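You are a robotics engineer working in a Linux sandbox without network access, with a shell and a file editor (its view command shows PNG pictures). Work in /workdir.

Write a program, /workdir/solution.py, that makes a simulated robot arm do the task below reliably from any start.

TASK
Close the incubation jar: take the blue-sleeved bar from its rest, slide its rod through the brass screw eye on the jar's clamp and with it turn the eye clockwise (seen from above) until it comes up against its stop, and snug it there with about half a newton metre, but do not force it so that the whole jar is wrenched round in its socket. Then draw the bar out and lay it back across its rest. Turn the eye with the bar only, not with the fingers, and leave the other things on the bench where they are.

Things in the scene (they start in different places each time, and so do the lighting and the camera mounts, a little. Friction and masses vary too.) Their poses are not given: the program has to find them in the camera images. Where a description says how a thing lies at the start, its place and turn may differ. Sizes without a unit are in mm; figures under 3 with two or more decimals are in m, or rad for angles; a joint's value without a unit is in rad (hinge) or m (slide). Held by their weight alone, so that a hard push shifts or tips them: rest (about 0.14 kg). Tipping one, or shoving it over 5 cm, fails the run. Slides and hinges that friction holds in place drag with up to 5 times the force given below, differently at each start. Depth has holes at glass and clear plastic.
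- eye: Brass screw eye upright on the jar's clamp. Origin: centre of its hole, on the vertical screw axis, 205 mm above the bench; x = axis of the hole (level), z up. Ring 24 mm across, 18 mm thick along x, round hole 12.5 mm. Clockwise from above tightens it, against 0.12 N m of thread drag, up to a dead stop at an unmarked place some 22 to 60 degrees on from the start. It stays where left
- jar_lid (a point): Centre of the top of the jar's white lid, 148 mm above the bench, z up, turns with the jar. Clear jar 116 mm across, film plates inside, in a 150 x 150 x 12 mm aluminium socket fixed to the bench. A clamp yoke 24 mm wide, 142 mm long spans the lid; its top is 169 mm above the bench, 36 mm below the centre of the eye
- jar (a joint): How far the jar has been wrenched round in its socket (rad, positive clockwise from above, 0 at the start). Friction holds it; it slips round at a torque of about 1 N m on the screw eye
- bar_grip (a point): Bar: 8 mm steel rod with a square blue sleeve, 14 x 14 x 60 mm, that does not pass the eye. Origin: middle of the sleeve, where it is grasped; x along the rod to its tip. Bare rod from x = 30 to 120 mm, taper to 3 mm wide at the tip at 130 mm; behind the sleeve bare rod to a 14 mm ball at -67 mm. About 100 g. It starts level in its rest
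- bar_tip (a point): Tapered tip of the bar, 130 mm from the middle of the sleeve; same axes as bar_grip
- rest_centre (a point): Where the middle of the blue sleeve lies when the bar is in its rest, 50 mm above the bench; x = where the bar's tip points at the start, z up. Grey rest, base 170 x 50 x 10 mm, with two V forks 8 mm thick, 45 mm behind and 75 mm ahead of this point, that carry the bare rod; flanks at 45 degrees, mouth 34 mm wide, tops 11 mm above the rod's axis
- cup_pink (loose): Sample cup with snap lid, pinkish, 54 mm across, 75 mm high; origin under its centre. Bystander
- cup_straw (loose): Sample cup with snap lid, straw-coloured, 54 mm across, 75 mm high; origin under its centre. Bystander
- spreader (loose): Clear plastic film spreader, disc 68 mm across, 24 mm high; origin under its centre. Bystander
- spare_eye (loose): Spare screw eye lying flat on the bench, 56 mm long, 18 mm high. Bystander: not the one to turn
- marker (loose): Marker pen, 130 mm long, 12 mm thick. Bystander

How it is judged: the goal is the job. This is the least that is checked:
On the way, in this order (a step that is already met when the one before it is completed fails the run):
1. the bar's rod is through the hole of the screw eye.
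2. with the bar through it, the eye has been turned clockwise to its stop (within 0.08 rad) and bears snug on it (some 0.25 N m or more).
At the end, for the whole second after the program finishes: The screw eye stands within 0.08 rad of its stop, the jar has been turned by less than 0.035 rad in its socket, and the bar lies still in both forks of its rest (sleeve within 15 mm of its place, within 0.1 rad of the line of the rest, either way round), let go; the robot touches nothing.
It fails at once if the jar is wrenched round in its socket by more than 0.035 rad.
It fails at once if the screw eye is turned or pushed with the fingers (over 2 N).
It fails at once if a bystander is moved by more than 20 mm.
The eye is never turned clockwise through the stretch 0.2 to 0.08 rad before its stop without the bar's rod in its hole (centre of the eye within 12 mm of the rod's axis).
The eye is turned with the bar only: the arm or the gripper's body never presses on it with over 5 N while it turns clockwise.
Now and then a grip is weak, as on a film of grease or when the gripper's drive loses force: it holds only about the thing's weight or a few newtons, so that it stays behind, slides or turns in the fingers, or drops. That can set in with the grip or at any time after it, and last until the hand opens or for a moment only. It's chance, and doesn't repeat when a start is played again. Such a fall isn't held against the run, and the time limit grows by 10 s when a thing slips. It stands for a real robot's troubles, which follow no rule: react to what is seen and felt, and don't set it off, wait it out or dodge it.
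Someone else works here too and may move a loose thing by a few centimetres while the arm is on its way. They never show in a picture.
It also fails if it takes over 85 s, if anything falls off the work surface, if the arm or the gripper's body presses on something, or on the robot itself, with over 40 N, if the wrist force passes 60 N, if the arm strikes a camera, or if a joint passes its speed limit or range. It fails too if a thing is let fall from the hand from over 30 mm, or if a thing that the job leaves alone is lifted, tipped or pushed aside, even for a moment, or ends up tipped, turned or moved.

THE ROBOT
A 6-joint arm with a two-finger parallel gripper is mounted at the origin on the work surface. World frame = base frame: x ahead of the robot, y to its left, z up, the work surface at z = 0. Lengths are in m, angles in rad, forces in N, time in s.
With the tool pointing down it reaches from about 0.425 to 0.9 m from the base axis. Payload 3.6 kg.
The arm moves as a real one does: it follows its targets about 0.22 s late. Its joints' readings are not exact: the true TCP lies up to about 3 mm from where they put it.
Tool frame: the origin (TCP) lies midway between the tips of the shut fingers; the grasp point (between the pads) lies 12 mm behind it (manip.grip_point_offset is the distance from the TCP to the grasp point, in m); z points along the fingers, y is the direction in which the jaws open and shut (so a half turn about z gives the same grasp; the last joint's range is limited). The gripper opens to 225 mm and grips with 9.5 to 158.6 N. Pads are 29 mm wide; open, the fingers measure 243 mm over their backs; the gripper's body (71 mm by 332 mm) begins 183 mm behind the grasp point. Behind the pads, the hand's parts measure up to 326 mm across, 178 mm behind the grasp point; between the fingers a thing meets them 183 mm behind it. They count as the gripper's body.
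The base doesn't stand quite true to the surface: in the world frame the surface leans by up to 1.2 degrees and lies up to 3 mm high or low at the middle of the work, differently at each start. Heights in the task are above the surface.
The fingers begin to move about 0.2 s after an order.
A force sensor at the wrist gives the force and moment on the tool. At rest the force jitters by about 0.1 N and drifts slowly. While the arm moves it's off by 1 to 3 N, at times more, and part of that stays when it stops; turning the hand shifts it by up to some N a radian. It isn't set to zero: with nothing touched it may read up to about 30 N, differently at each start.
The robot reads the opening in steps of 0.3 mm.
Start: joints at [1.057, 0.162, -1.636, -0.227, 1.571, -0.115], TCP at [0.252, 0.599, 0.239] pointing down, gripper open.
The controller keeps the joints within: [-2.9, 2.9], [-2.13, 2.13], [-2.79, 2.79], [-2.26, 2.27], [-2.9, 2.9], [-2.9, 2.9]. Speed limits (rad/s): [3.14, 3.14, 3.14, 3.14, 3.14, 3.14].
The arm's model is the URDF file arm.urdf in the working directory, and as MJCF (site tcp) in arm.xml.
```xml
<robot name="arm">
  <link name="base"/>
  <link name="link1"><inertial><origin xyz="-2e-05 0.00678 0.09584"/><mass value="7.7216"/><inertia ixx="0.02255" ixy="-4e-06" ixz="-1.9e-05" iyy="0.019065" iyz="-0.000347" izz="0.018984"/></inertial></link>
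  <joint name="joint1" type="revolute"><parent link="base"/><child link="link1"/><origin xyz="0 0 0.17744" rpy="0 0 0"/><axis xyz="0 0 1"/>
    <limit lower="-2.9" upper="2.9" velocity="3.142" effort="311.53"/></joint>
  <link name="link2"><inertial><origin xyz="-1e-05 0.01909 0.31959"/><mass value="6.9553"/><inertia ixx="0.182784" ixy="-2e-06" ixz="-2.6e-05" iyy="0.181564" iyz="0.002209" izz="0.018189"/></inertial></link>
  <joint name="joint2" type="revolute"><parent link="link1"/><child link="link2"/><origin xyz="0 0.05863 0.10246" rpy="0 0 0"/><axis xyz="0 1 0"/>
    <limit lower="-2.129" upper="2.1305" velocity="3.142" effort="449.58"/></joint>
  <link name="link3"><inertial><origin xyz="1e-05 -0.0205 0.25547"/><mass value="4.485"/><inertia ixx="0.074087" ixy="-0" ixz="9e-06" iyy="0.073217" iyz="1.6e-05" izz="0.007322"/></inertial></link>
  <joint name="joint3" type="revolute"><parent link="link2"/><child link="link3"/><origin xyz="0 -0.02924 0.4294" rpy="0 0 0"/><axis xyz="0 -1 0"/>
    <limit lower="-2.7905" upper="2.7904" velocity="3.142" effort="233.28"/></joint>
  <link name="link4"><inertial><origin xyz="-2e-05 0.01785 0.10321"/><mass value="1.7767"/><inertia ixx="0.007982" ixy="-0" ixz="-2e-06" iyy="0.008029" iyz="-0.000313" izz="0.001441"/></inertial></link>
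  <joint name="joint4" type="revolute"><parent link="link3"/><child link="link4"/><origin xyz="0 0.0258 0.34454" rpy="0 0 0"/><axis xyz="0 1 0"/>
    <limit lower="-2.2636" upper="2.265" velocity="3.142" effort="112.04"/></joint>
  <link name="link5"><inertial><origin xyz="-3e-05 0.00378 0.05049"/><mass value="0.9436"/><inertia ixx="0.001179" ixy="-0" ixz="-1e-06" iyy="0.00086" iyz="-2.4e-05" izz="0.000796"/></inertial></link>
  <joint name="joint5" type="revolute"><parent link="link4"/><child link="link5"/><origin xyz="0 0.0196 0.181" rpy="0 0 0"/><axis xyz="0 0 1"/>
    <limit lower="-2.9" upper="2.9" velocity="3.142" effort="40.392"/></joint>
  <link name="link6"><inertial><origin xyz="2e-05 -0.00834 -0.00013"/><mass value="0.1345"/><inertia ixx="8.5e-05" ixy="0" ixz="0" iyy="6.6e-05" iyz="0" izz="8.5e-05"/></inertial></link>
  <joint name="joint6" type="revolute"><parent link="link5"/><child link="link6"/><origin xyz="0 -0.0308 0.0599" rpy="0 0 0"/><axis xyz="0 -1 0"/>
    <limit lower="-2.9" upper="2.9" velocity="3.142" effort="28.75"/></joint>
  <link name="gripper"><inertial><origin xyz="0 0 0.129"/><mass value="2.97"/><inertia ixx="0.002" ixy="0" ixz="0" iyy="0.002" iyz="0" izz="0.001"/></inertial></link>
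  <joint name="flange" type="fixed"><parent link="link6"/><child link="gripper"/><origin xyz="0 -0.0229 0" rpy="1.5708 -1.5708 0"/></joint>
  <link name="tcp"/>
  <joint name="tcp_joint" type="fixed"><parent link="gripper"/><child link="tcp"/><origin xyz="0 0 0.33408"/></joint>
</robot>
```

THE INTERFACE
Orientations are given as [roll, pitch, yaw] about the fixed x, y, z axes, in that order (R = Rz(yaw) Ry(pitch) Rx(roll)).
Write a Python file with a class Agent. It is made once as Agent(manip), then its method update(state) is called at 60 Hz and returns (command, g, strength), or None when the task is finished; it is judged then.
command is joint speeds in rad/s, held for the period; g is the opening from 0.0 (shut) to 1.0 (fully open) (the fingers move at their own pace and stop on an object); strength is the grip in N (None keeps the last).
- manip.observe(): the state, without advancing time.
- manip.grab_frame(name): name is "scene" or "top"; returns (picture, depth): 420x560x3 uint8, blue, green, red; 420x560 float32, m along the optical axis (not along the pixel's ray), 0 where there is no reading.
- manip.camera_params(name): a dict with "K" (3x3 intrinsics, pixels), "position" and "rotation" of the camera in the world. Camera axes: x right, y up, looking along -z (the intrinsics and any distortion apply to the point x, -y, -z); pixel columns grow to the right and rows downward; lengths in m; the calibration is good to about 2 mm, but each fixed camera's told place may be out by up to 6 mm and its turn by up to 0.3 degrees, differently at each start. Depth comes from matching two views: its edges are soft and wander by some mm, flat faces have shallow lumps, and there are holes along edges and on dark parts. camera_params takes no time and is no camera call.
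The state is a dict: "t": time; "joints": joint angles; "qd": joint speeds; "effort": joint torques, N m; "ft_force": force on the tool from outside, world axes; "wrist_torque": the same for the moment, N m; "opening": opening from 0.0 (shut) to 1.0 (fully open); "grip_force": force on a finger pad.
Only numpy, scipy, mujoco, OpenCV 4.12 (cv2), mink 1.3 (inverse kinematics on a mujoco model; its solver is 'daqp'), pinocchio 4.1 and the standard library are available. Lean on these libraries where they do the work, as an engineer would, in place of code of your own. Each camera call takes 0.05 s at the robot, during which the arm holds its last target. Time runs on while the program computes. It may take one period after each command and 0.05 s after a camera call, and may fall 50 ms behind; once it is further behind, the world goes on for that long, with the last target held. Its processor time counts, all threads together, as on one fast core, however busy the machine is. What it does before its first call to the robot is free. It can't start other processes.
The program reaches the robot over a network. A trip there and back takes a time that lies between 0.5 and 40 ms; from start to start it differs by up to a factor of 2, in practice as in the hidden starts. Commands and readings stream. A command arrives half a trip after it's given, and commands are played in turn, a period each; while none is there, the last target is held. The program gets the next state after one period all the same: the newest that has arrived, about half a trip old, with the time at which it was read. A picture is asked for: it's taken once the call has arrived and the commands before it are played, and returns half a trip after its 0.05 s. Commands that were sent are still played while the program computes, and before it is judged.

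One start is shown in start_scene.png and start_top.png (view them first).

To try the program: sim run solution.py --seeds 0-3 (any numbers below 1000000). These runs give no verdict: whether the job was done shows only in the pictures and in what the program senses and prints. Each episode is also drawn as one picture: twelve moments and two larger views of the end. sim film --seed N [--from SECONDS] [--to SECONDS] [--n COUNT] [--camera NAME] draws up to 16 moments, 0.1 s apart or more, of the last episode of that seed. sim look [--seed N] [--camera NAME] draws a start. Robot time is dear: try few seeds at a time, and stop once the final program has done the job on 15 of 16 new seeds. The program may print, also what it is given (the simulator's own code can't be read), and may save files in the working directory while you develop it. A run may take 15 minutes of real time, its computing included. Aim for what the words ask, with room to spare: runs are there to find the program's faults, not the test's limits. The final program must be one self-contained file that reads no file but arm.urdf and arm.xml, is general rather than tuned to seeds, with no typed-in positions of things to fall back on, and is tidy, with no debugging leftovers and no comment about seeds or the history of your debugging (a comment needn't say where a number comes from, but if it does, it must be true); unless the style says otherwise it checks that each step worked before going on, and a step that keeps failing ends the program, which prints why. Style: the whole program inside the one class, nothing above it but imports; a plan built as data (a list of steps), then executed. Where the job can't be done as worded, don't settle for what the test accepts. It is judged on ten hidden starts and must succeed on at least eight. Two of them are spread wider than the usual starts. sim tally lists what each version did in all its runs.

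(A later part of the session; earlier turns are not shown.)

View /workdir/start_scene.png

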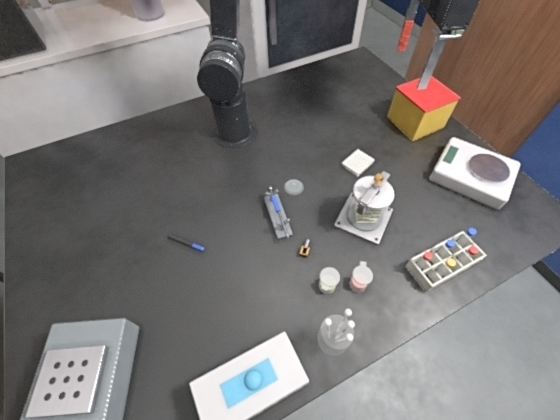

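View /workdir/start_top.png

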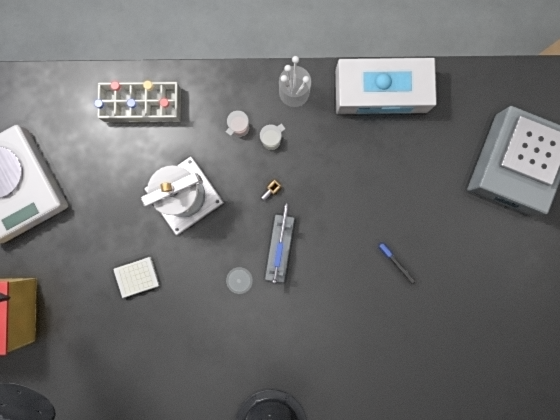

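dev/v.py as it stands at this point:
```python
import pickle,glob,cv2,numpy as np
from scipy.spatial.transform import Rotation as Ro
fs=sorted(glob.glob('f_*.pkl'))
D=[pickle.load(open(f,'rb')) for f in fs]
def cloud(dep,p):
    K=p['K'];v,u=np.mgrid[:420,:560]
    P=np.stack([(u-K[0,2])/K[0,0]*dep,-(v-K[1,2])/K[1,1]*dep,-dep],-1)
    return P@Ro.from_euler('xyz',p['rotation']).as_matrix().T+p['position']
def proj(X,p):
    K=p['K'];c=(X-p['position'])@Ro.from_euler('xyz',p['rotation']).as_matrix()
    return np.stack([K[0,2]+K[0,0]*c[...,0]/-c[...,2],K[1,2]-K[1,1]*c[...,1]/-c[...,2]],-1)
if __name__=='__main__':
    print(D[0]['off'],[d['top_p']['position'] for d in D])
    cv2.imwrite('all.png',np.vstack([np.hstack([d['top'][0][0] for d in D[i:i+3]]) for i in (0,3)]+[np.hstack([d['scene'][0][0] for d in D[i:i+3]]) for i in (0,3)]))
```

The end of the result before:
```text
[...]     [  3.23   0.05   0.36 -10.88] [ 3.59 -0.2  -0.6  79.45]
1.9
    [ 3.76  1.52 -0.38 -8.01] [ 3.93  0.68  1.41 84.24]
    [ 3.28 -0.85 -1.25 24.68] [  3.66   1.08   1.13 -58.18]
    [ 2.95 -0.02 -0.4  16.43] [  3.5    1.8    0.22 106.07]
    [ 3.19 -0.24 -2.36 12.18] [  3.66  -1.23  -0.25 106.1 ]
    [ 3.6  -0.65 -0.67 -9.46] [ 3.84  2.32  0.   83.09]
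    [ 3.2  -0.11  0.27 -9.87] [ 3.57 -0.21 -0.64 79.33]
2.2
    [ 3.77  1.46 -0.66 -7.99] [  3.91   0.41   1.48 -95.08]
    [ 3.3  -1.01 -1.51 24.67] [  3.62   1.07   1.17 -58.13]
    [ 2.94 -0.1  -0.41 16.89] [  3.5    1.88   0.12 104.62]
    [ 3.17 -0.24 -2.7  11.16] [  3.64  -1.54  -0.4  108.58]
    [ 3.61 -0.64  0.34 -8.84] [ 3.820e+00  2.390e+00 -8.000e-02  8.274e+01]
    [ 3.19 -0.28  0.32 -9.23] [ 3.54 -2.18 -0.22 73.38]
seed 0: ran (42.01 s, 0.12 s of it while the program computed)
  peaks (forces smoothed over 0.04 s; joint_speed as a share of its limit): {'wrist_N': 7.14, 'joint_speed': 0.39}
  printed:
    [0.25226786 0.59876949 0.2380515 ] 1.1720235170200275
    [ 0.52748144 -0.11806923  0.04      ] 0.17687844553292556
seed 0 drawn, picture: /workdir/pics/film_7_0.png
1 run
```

```bash
cd /workdir/dev; cat > p1.py <<'E'
from v import *
import mujoco, matplotlib; matplotlib.use('Agg'); import matplotlib.pyplot as plt
E
python -c "import matplotlib; print(1)"; cat > pl.py <<'E'
import numpy as np,cv2
def plot(t,series,fn,tags=None,W=1700,H=210):
    out=[]
    for name,y in series:
        y=np.asarray(y,float).reshape(len(t),-1);im=np.full((H,W,3),255,np.uint8);lo,hi=np.nanmin(y),np.nanmax(y)+1e-9
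        X=(60+(t-t[0])/(t[-1]-t[0])*(W-70)).astype(int);fy=lambda v:(H-10-(v-lo)/(hi-lo)*(H-25))
        st=10**np.floor(np.log10((hi-lo)/3));st*=5 if (hi-lo)/st>20 else 2 if (hi-lo)/st>9 else 1
        for v in np.arange(np.ceil(lo/st)*st,hi,st):
            cv2.line(im,(60,int(fy(v))),(W,int(fy(v))),(225,225,225));cv2.putText(im,'%.3g'%round(v,8),(2,int(fy(v))+4),0,.4,(0,0,0))
        if tags:
            for i in range(1,len(t)):
                if tags[i]!=tags[i-1]:
                    cv2.line(im,(X[i],0),(X[i],H),(200,200,200))
                    if not tags[i].endswith('_w'):cv2.putText(im,tags[i] if len(out)%2==0 else '%.1f'%t[i],(X[i],24+10*(i%3)),0,.38,(90,90,90))
        for j in range(y.shape[1]):cv2.polylines(im,[np.c_[X,fy(y[:,j])].astype(np.int32)],False,[(0,0,220),(0,150,0),(220,0,0),(0,160,200),(200,0,200),(0,0,0)][j])
        cv2.putText(im,name,(62,12),0,.5,(0,0,0));out.append(im)
    cv2.imwrite(fn,np.vstack(out))
E
cat > p1.py <<'E'
from v import *
from pl import plot
import mujoco
L,PI=pickle.load(open('exp1.pkl','rb'))
m=mujoco.MjModel.from_xml_path('../arm.xml');dd=mujoco.MjData(m)
def fk(q):dd.qpos[:]=q;mujoco.mj_kinematics(m,dd);return dd.site_xpos[0].copy()
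g=lambda k:np.array([l[k] for l in L]);t=g('t');tags=[l['tag'] for l in L]
p=np.array([fk(q) for q in g('joints')]);pc=np.array([fk(q) for q in g('cmd')])
plot(t,[('F',g('ft_force')-g('ft_force')[0]),('M',g('wrist_torque')-g('wrist_torque')[0]),('Mz',g('wrist_torque')[:,2]),('err mm',np.clip((p-pc)*1e3,-4,4)),('open',np.clip(g('opening'),0,.3)*225),('gf',g('grip_force')),('eff6',g('effort')[:,5]),('p',p)],'p.png',tags)
rows=[]
for d in PI[1:]:
    row=[]
    for c in('top','scene'):
        u,v=proj(d['p']+[.04,0,0],d[c+'_p']).round().astype(int);r=60
        z=cloud(d[c][0][1],d[c+'_p'])[...,2];zz=cv2.applyColorMap(np.clip((z-d['p'][2]+.06)/.15*255,0,255).astype(np.uint8),cv2.COLORMAP_JET);zz[d[c][0][1]==0]=0
        for q in(d[c][0][0],zz):row.append(cv2.resize(q[v-r:v+r,u-r:u+r],(360,360),interpolation=cv2.INTER_CUBIC))
    rows.append(np.hstack(row))
cv2.imwrite('b.png',np.vstack([rows[i] for i in(0,2,3,4,5)]));print(p[-200:-90:5],g('opening')[-1]*225)
E
python p1.py
```

View /workdir/dev/p.png

View /workdir/dev/b.png

View /workdir/pics/film_7_0.png

```text
[[0.50563506 0.07574523 0.21679653]
 [0.50564499 0.0757616  0.21640345]
 [0.50562917 0.07576254 0.21595828]
 [0.50562062 0.07575108 0.21552959]
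 [0.50564474 0.07573828 0.21514276]
 [0.50563769 0.07574983 0.21471611]
 [0.5056335  0.07574748 0.21429534]
 [0.5056317  0.07574248 0.21386451]
 [0.50563429 0.07574826 0.21346619]
 [0.50580185 0.07575362 0.21322471]
 [0.50593554 0.07574614 0.21297007]
 [0.50605623 0.07574318 0.21271267]
 [0.50611771 0.07574863 0.21246553]
 [0.50612718 0.07574561 0.21231956]
 [0.50616485 0.07575607 0.21226003]
 [0.50619772 0.07575326 0.2122286 ]
 [0.5062193  0.07574876 0.21223097]
 [0.50622606 0.07575205 0.21221933]
 [0.50623053 0.07576563 0.21222574]
 [0.50621557 0.07576178 0.21220374]
 [0.50621182 0.07576031 0.21221456]
 [0.50621438 0.07575617 0.21219267]] 13.630481188294938
Traceback (most recent call last):
  File "<string>", line 1, in <module>
    import matplotlib; print(1)
    ^^^^^^^^^^^^^^^^^
ModuleNotFoundError: No module named 'matplotlib'
```

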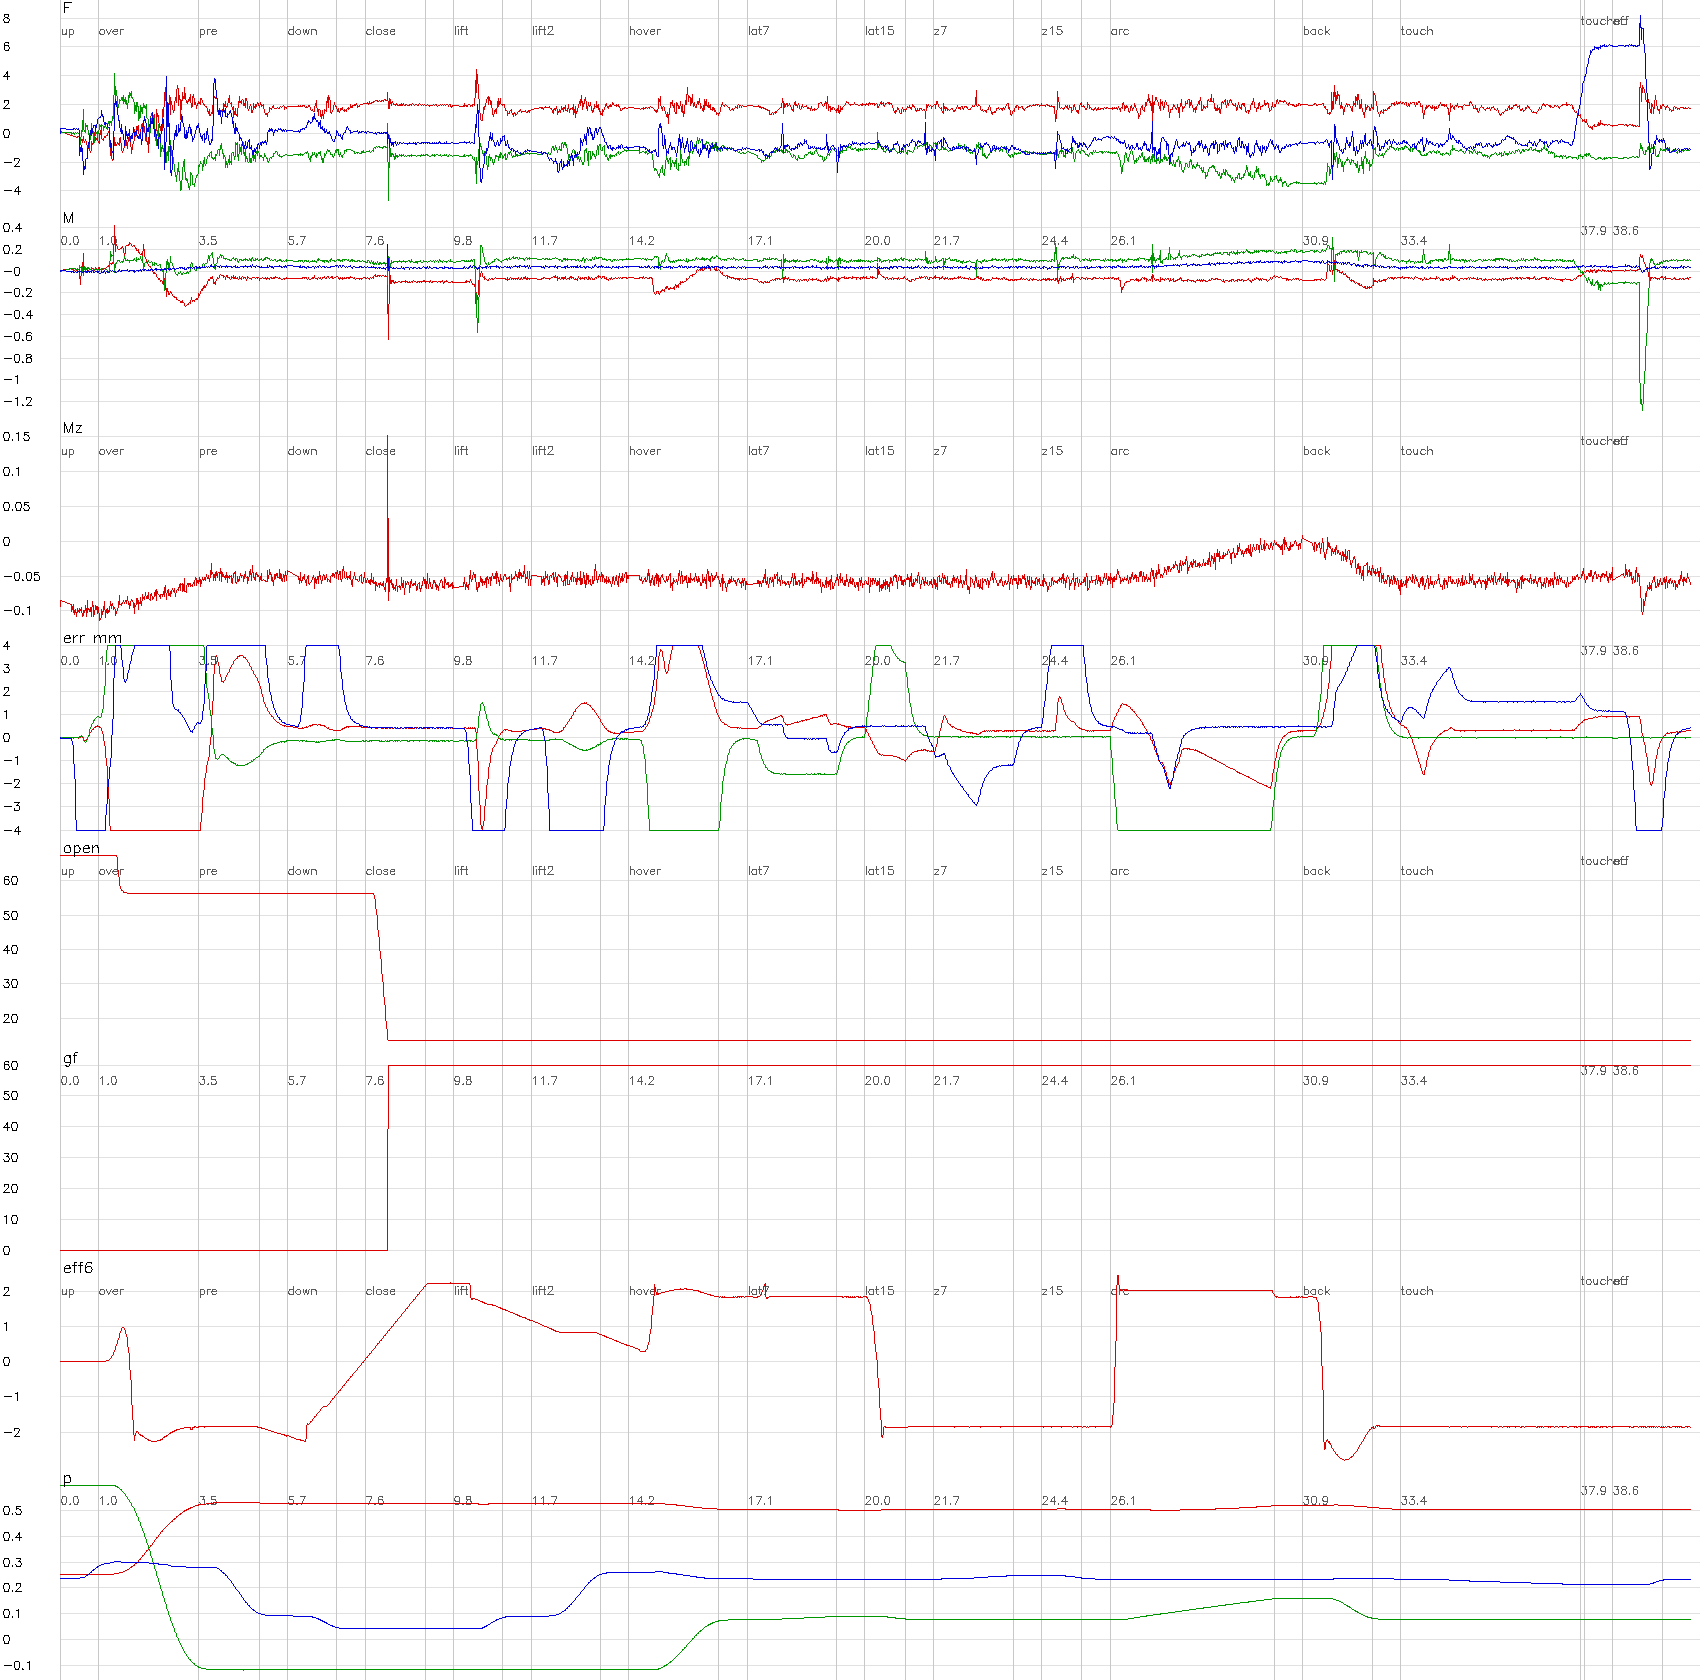

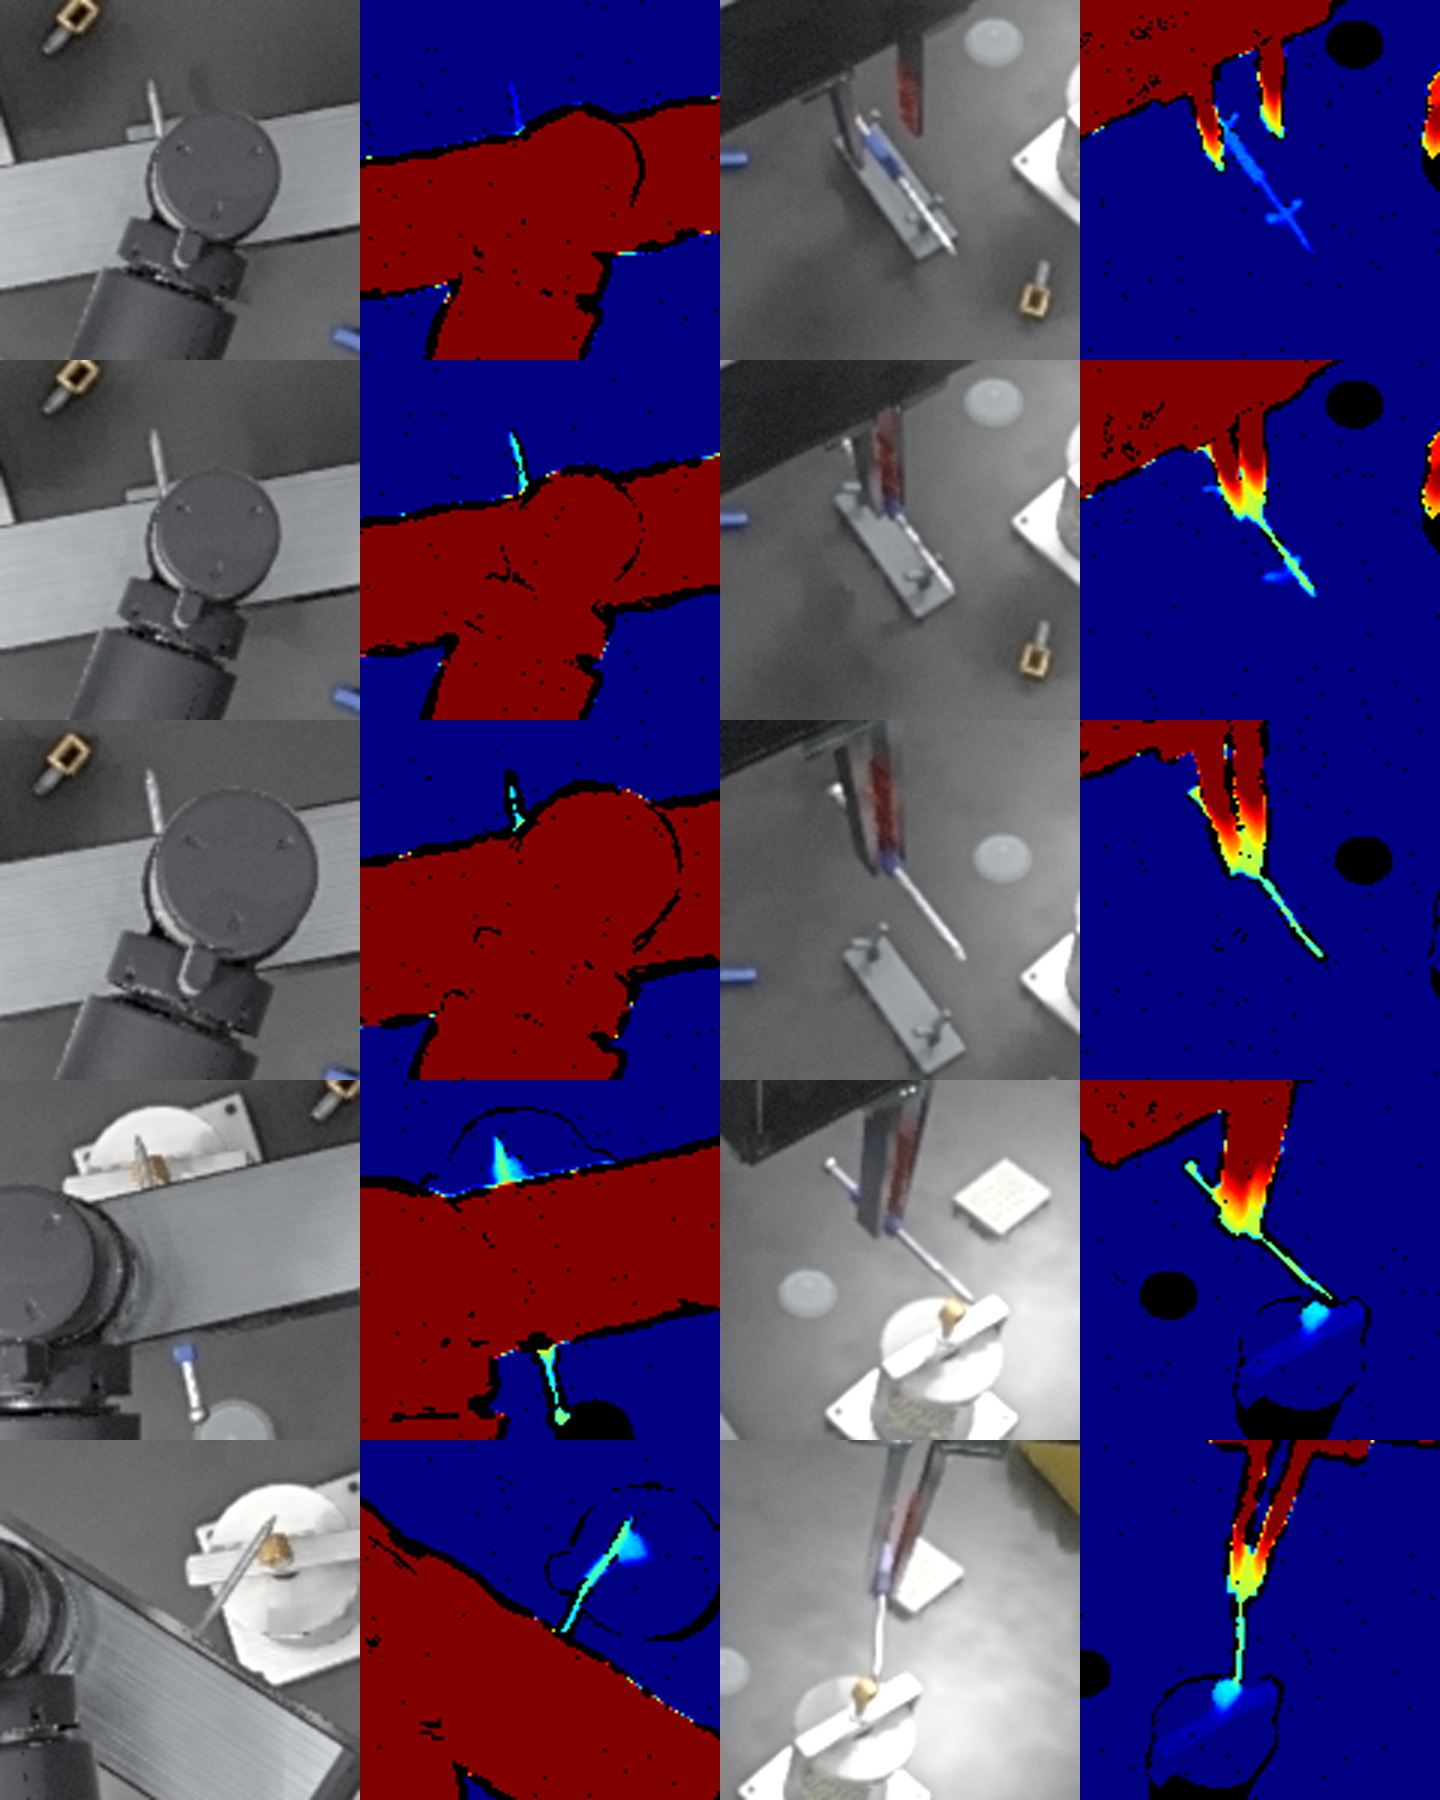

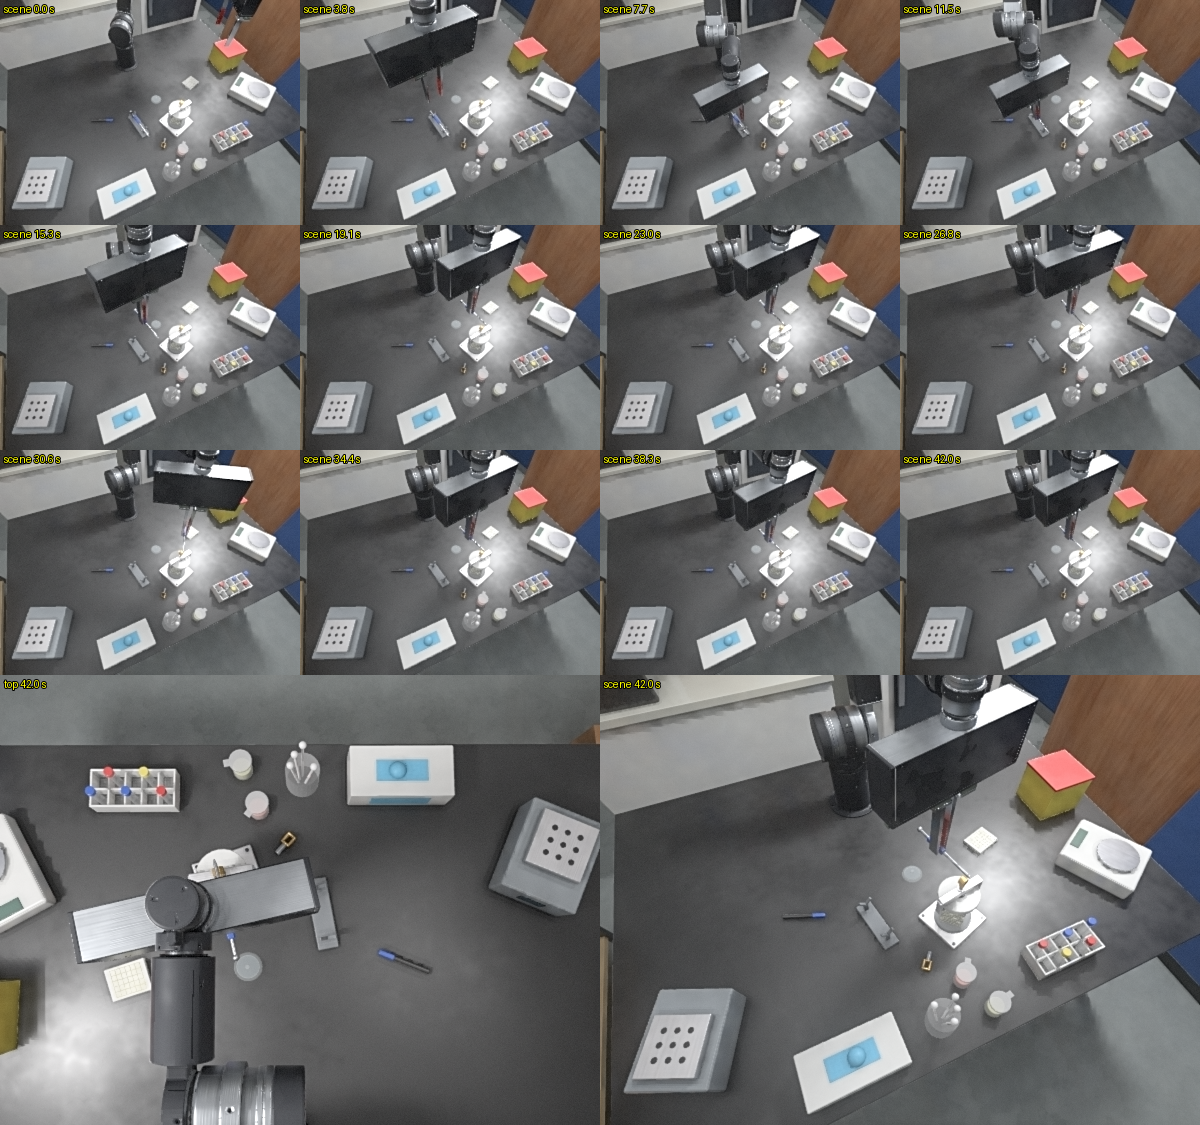

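```bash
cd /workdir/dev; cat > p2.py <<'E'
from v import *
from pl import plot
from scipy.optimize import least_squares
from scipy.signal import lfilter
L,PI=pickle.load(open('exp1.pkl','rb'))
g=lambda k:np.array([l[k] for l in L]);t=g('t');tags=[l['tag'] for l in L];q=g('joints');c=g('cmd');ef=g('effort')
tt=np.arange(t[0],t[-1],.002)
def f(x):
    o=[]
    for j in range(6):
        y=np.interp(tt-x[0],t,c[:,j])-c[0,j]
        for tau in x[1:]:a=np.exp(-.002/tau);y=lfilter([1-a],[1,-a],y)
        o.append(np.interp(t,tt,y)+c[0,j])
    return np.array(o).T
r=least_squares(lambda x:(f(x)-q).ravel()*1e3,[.05,.1,.05],loss='soft_l1');print(r.x)
e=(q-f(r.x))*1e3;k=t>9
plot(t[k],[s for j in range(4) for s in(('e%d'%j,np.c_[e[k,j],np.clip(np.gradient(c[:,j])[k]*60*50,-1,1)]),('eff',ef[k,j]))],'p.png',list(np.array(tags)[k]))
print(abs(e[k]).max(0))
E
python p2.py
```

View /workdir/dev/p.png

```text
[0.04469956 0.12137581 0.06085974]
[4.28208379 7.02196734 9.54237926 9.81718466 0.06088398 7.13081646]
```

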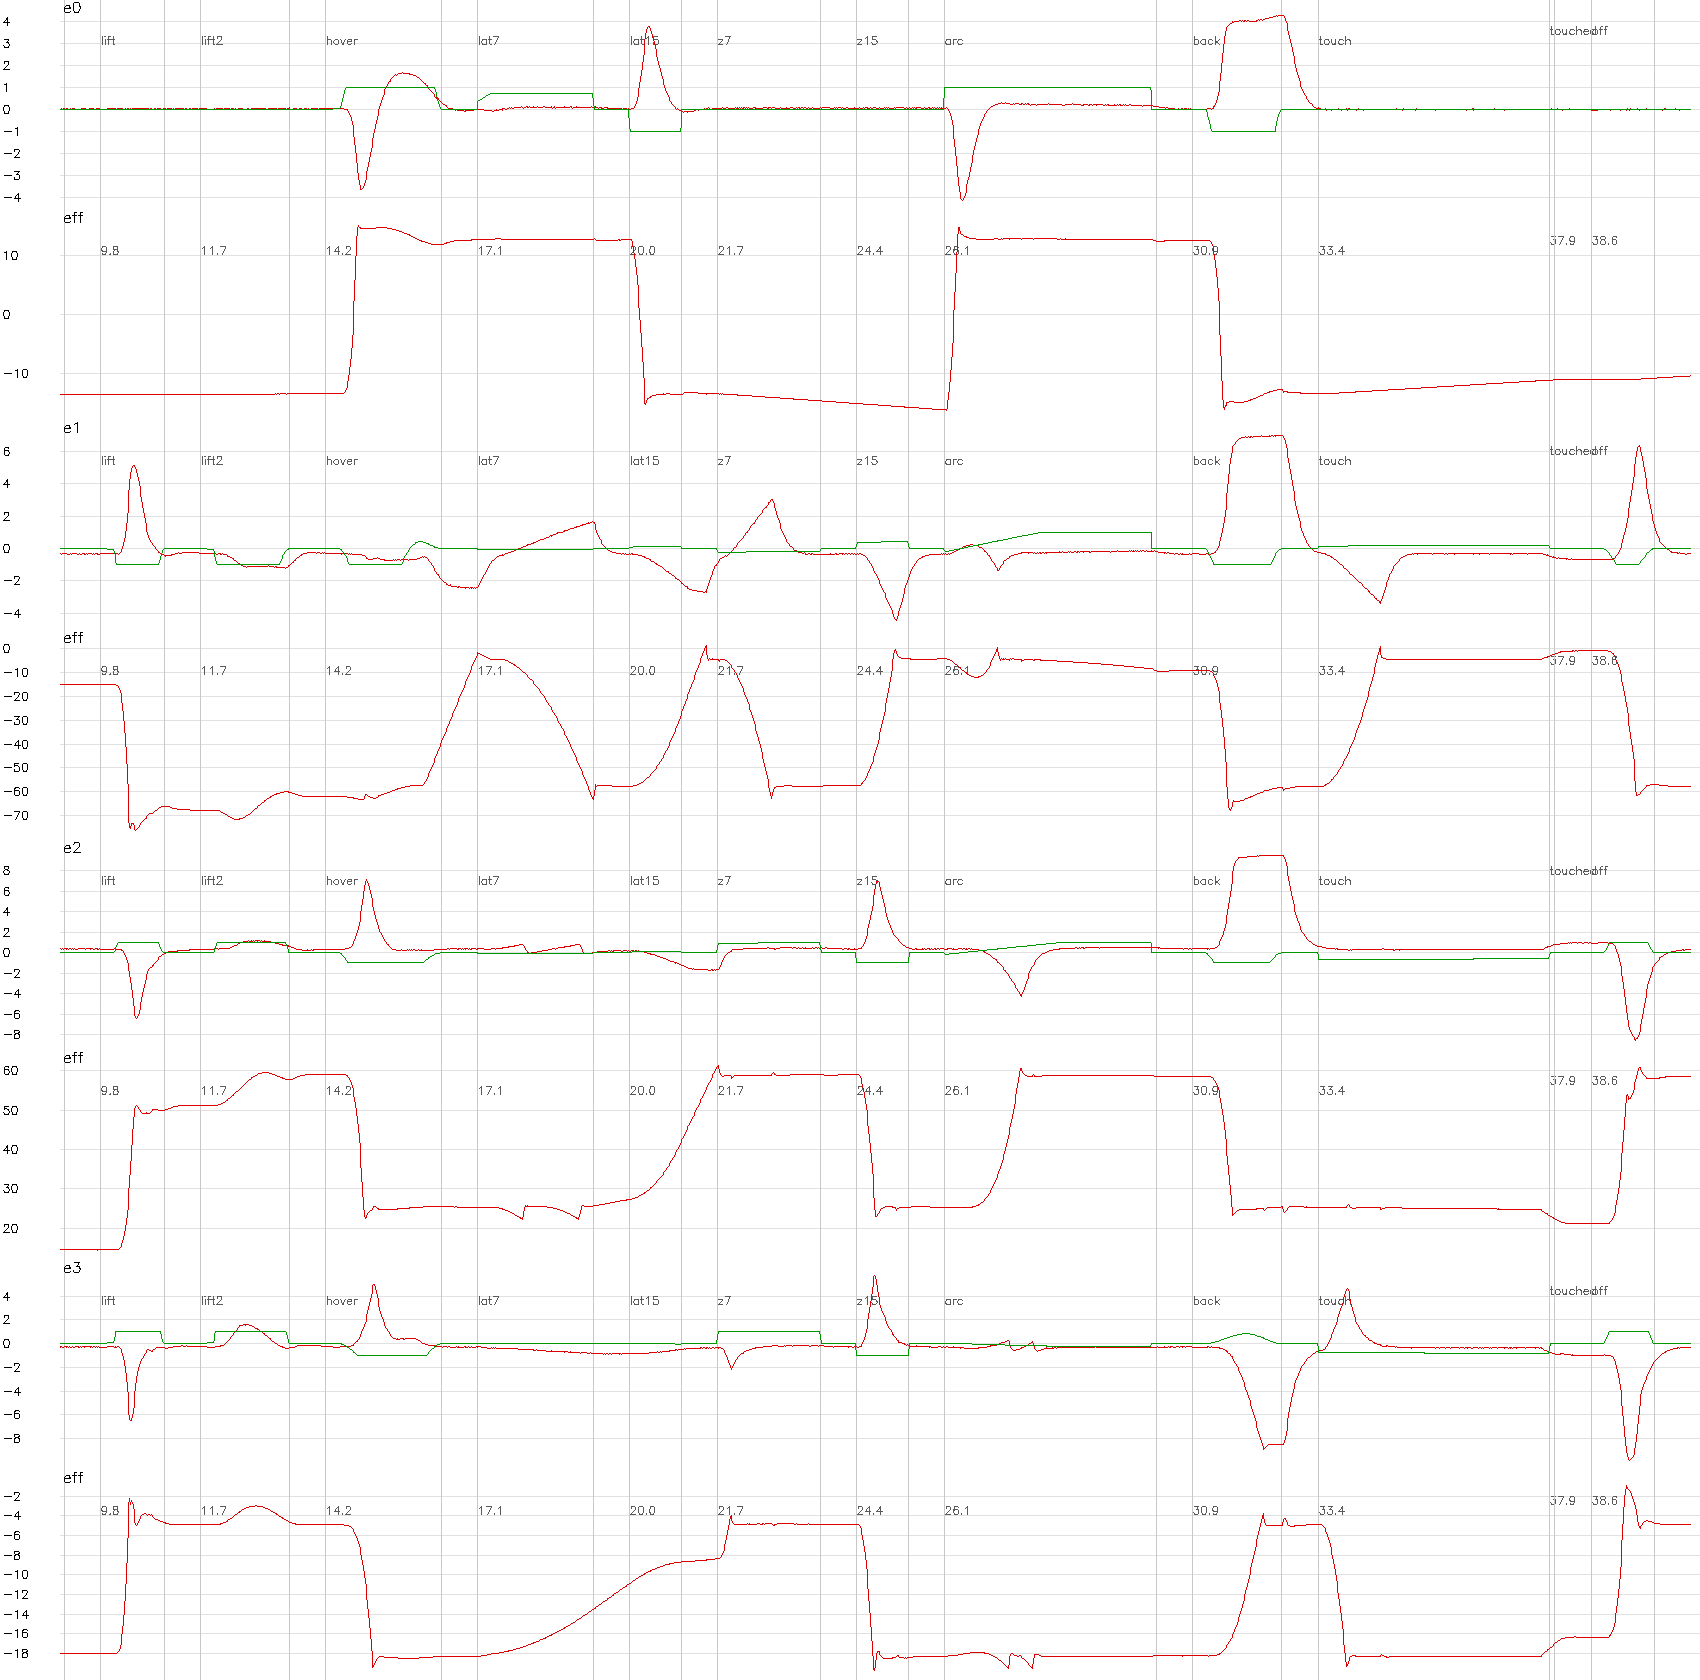

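```bash
cd /workdir/dev; cat > p3.py <<'E'
from v import *
import mujoco
L,PI=pickle.load(open('exp1.pkl','rb'))
m=mujoco.MjModel.from_xml_path('../arm.xml');dd=mujoco.MjData(m)
rows=[]
for d in [PI[i] for i in(1,3,4,5,6)]:
    dd.qpos[:]=d['st']['joints'];mujoco.mj_kinematics(m,dd);p=dd.site_xpos[0];R=dd.site_xmat[0].reshape(3,3)
    Q=np.vstack([((cloud(f[1],d['scene_p'])-p)@R)[f[1]>0] for f in d['scene']])*1e3*[1,-1,-1]
    Q=Q[(Q[:,0]>-90)&(Q[:,0]<150)&(abs(Q[:,1])<60)&(Q[:,2]>-10)&(Q[:,2]<150)]
    row=[]
    for a,b,x0,w,k in((0,2,-90,240,Q[:,2]<150),(1,2,-60,120,abs(Q[:,0])<25),(1,0,-60,120,(Q[:,2]>25)&(Q[:,2]<90))):
        y0=-10 if b==2 else -50
        im=np.full((360,w*3,3),255,np.uint8)
        for g in range(-100,160,10):
            c=(0,0,255) if g==0 else(220,220,220)
            cv2.line(im,((g-x0)*3,0),((g-x0)*3,360),c);cv2.line(im,(0,360-(g-y0)*3),(999,360-(g-y0)*3),c)
        for q in Q[k]:cv2.circle(im,(int((q[a]-x0)*3),int(360-(q[b]-y0)*3)),1,(0,0,0),-1)
        row.append(im)
    rows.append(np.hstack(row));print(d['st']['opening']*225)
cv2.imwrite('b.png',np.vstack(rows))
E
python p3.py
```

View /workdir/dev/b.png

```text
56.1909632660322
13.630481188294938
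13.630481188294938
13.630481188294938
13.630481188294938
```

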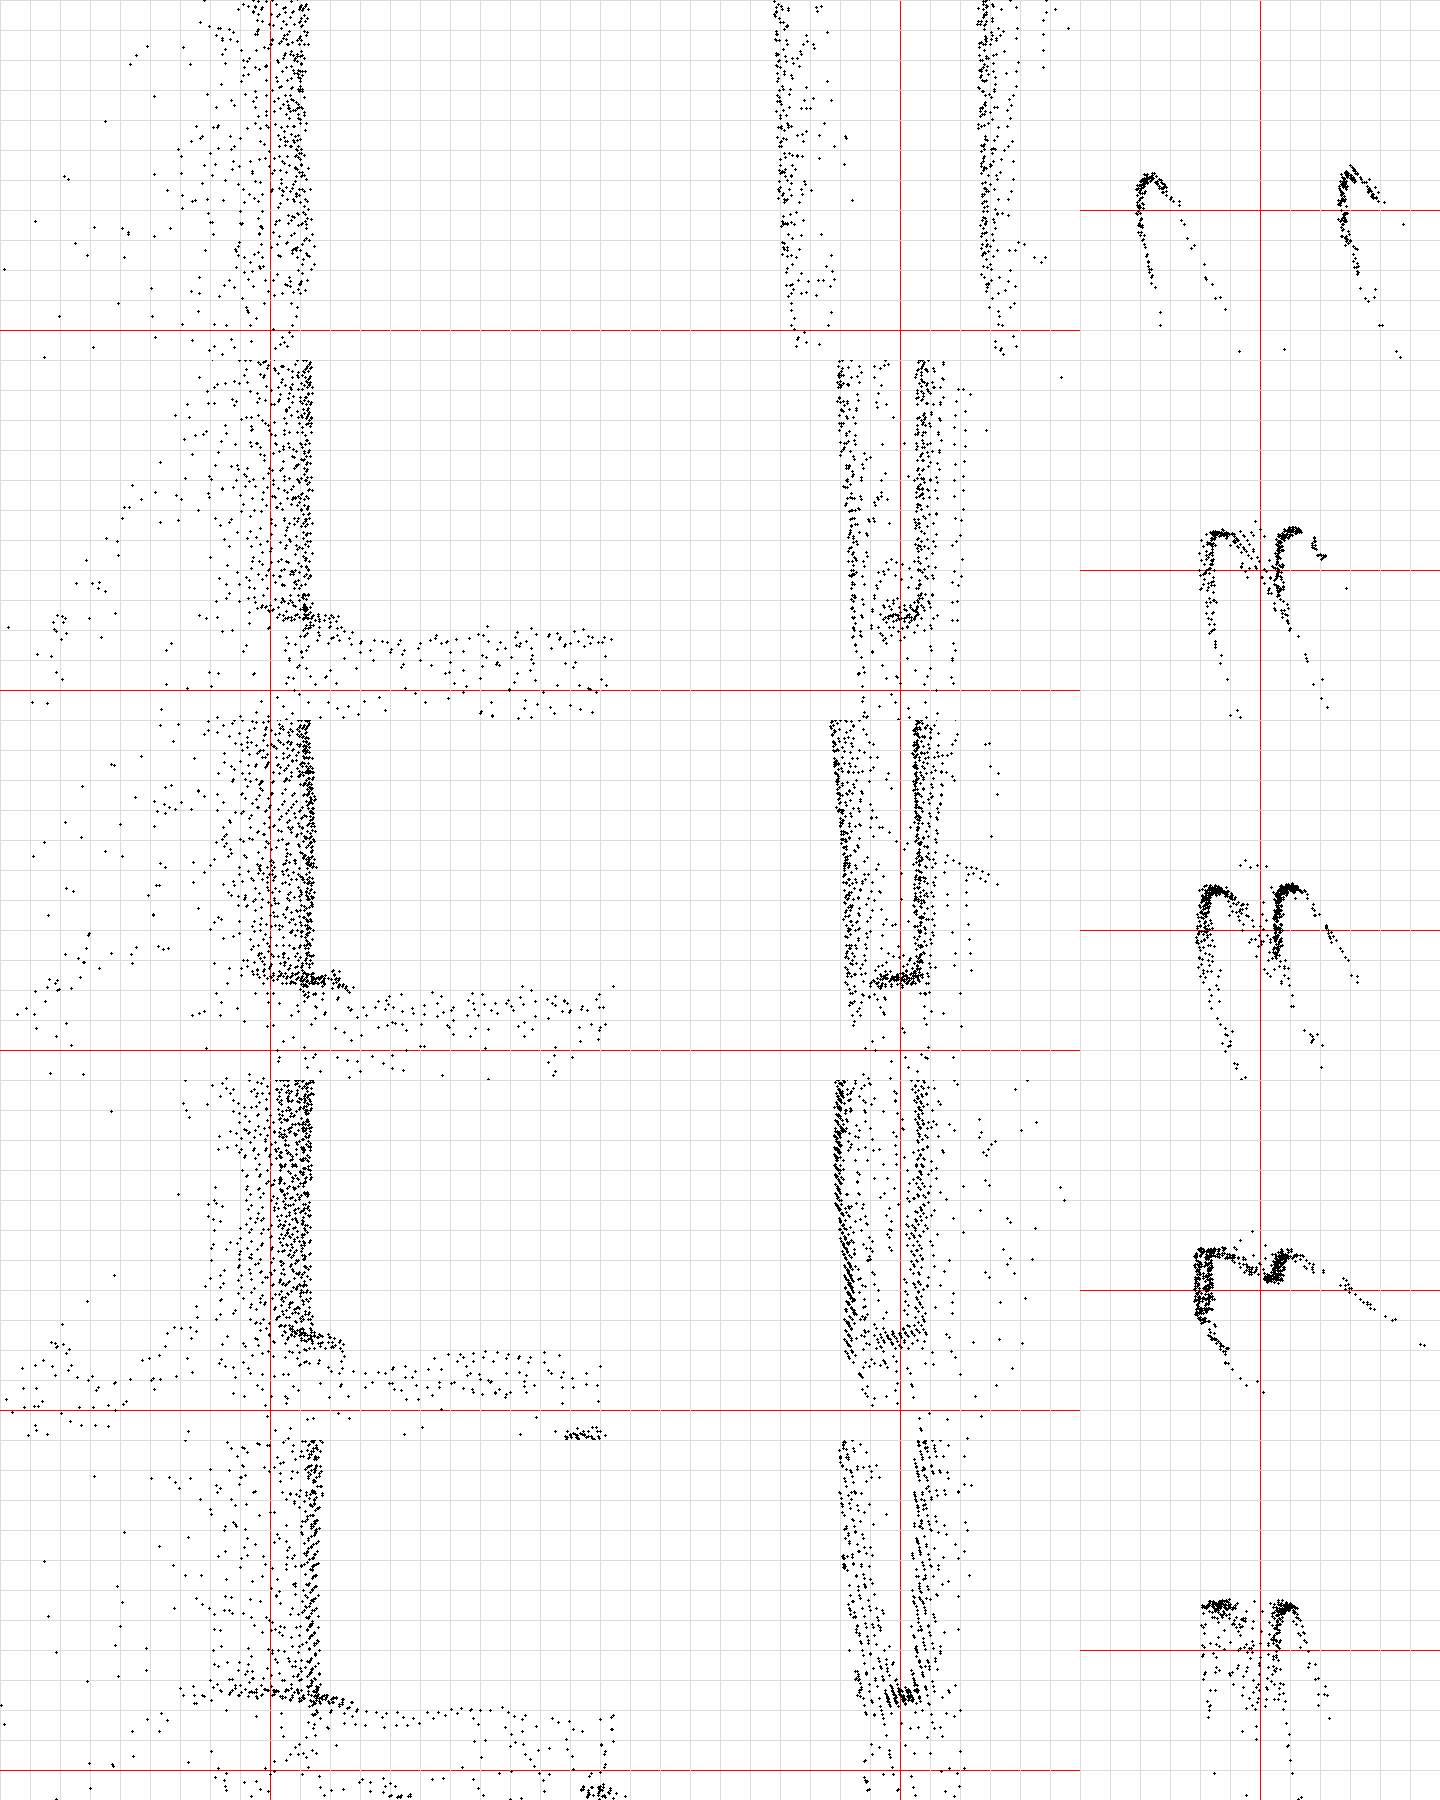

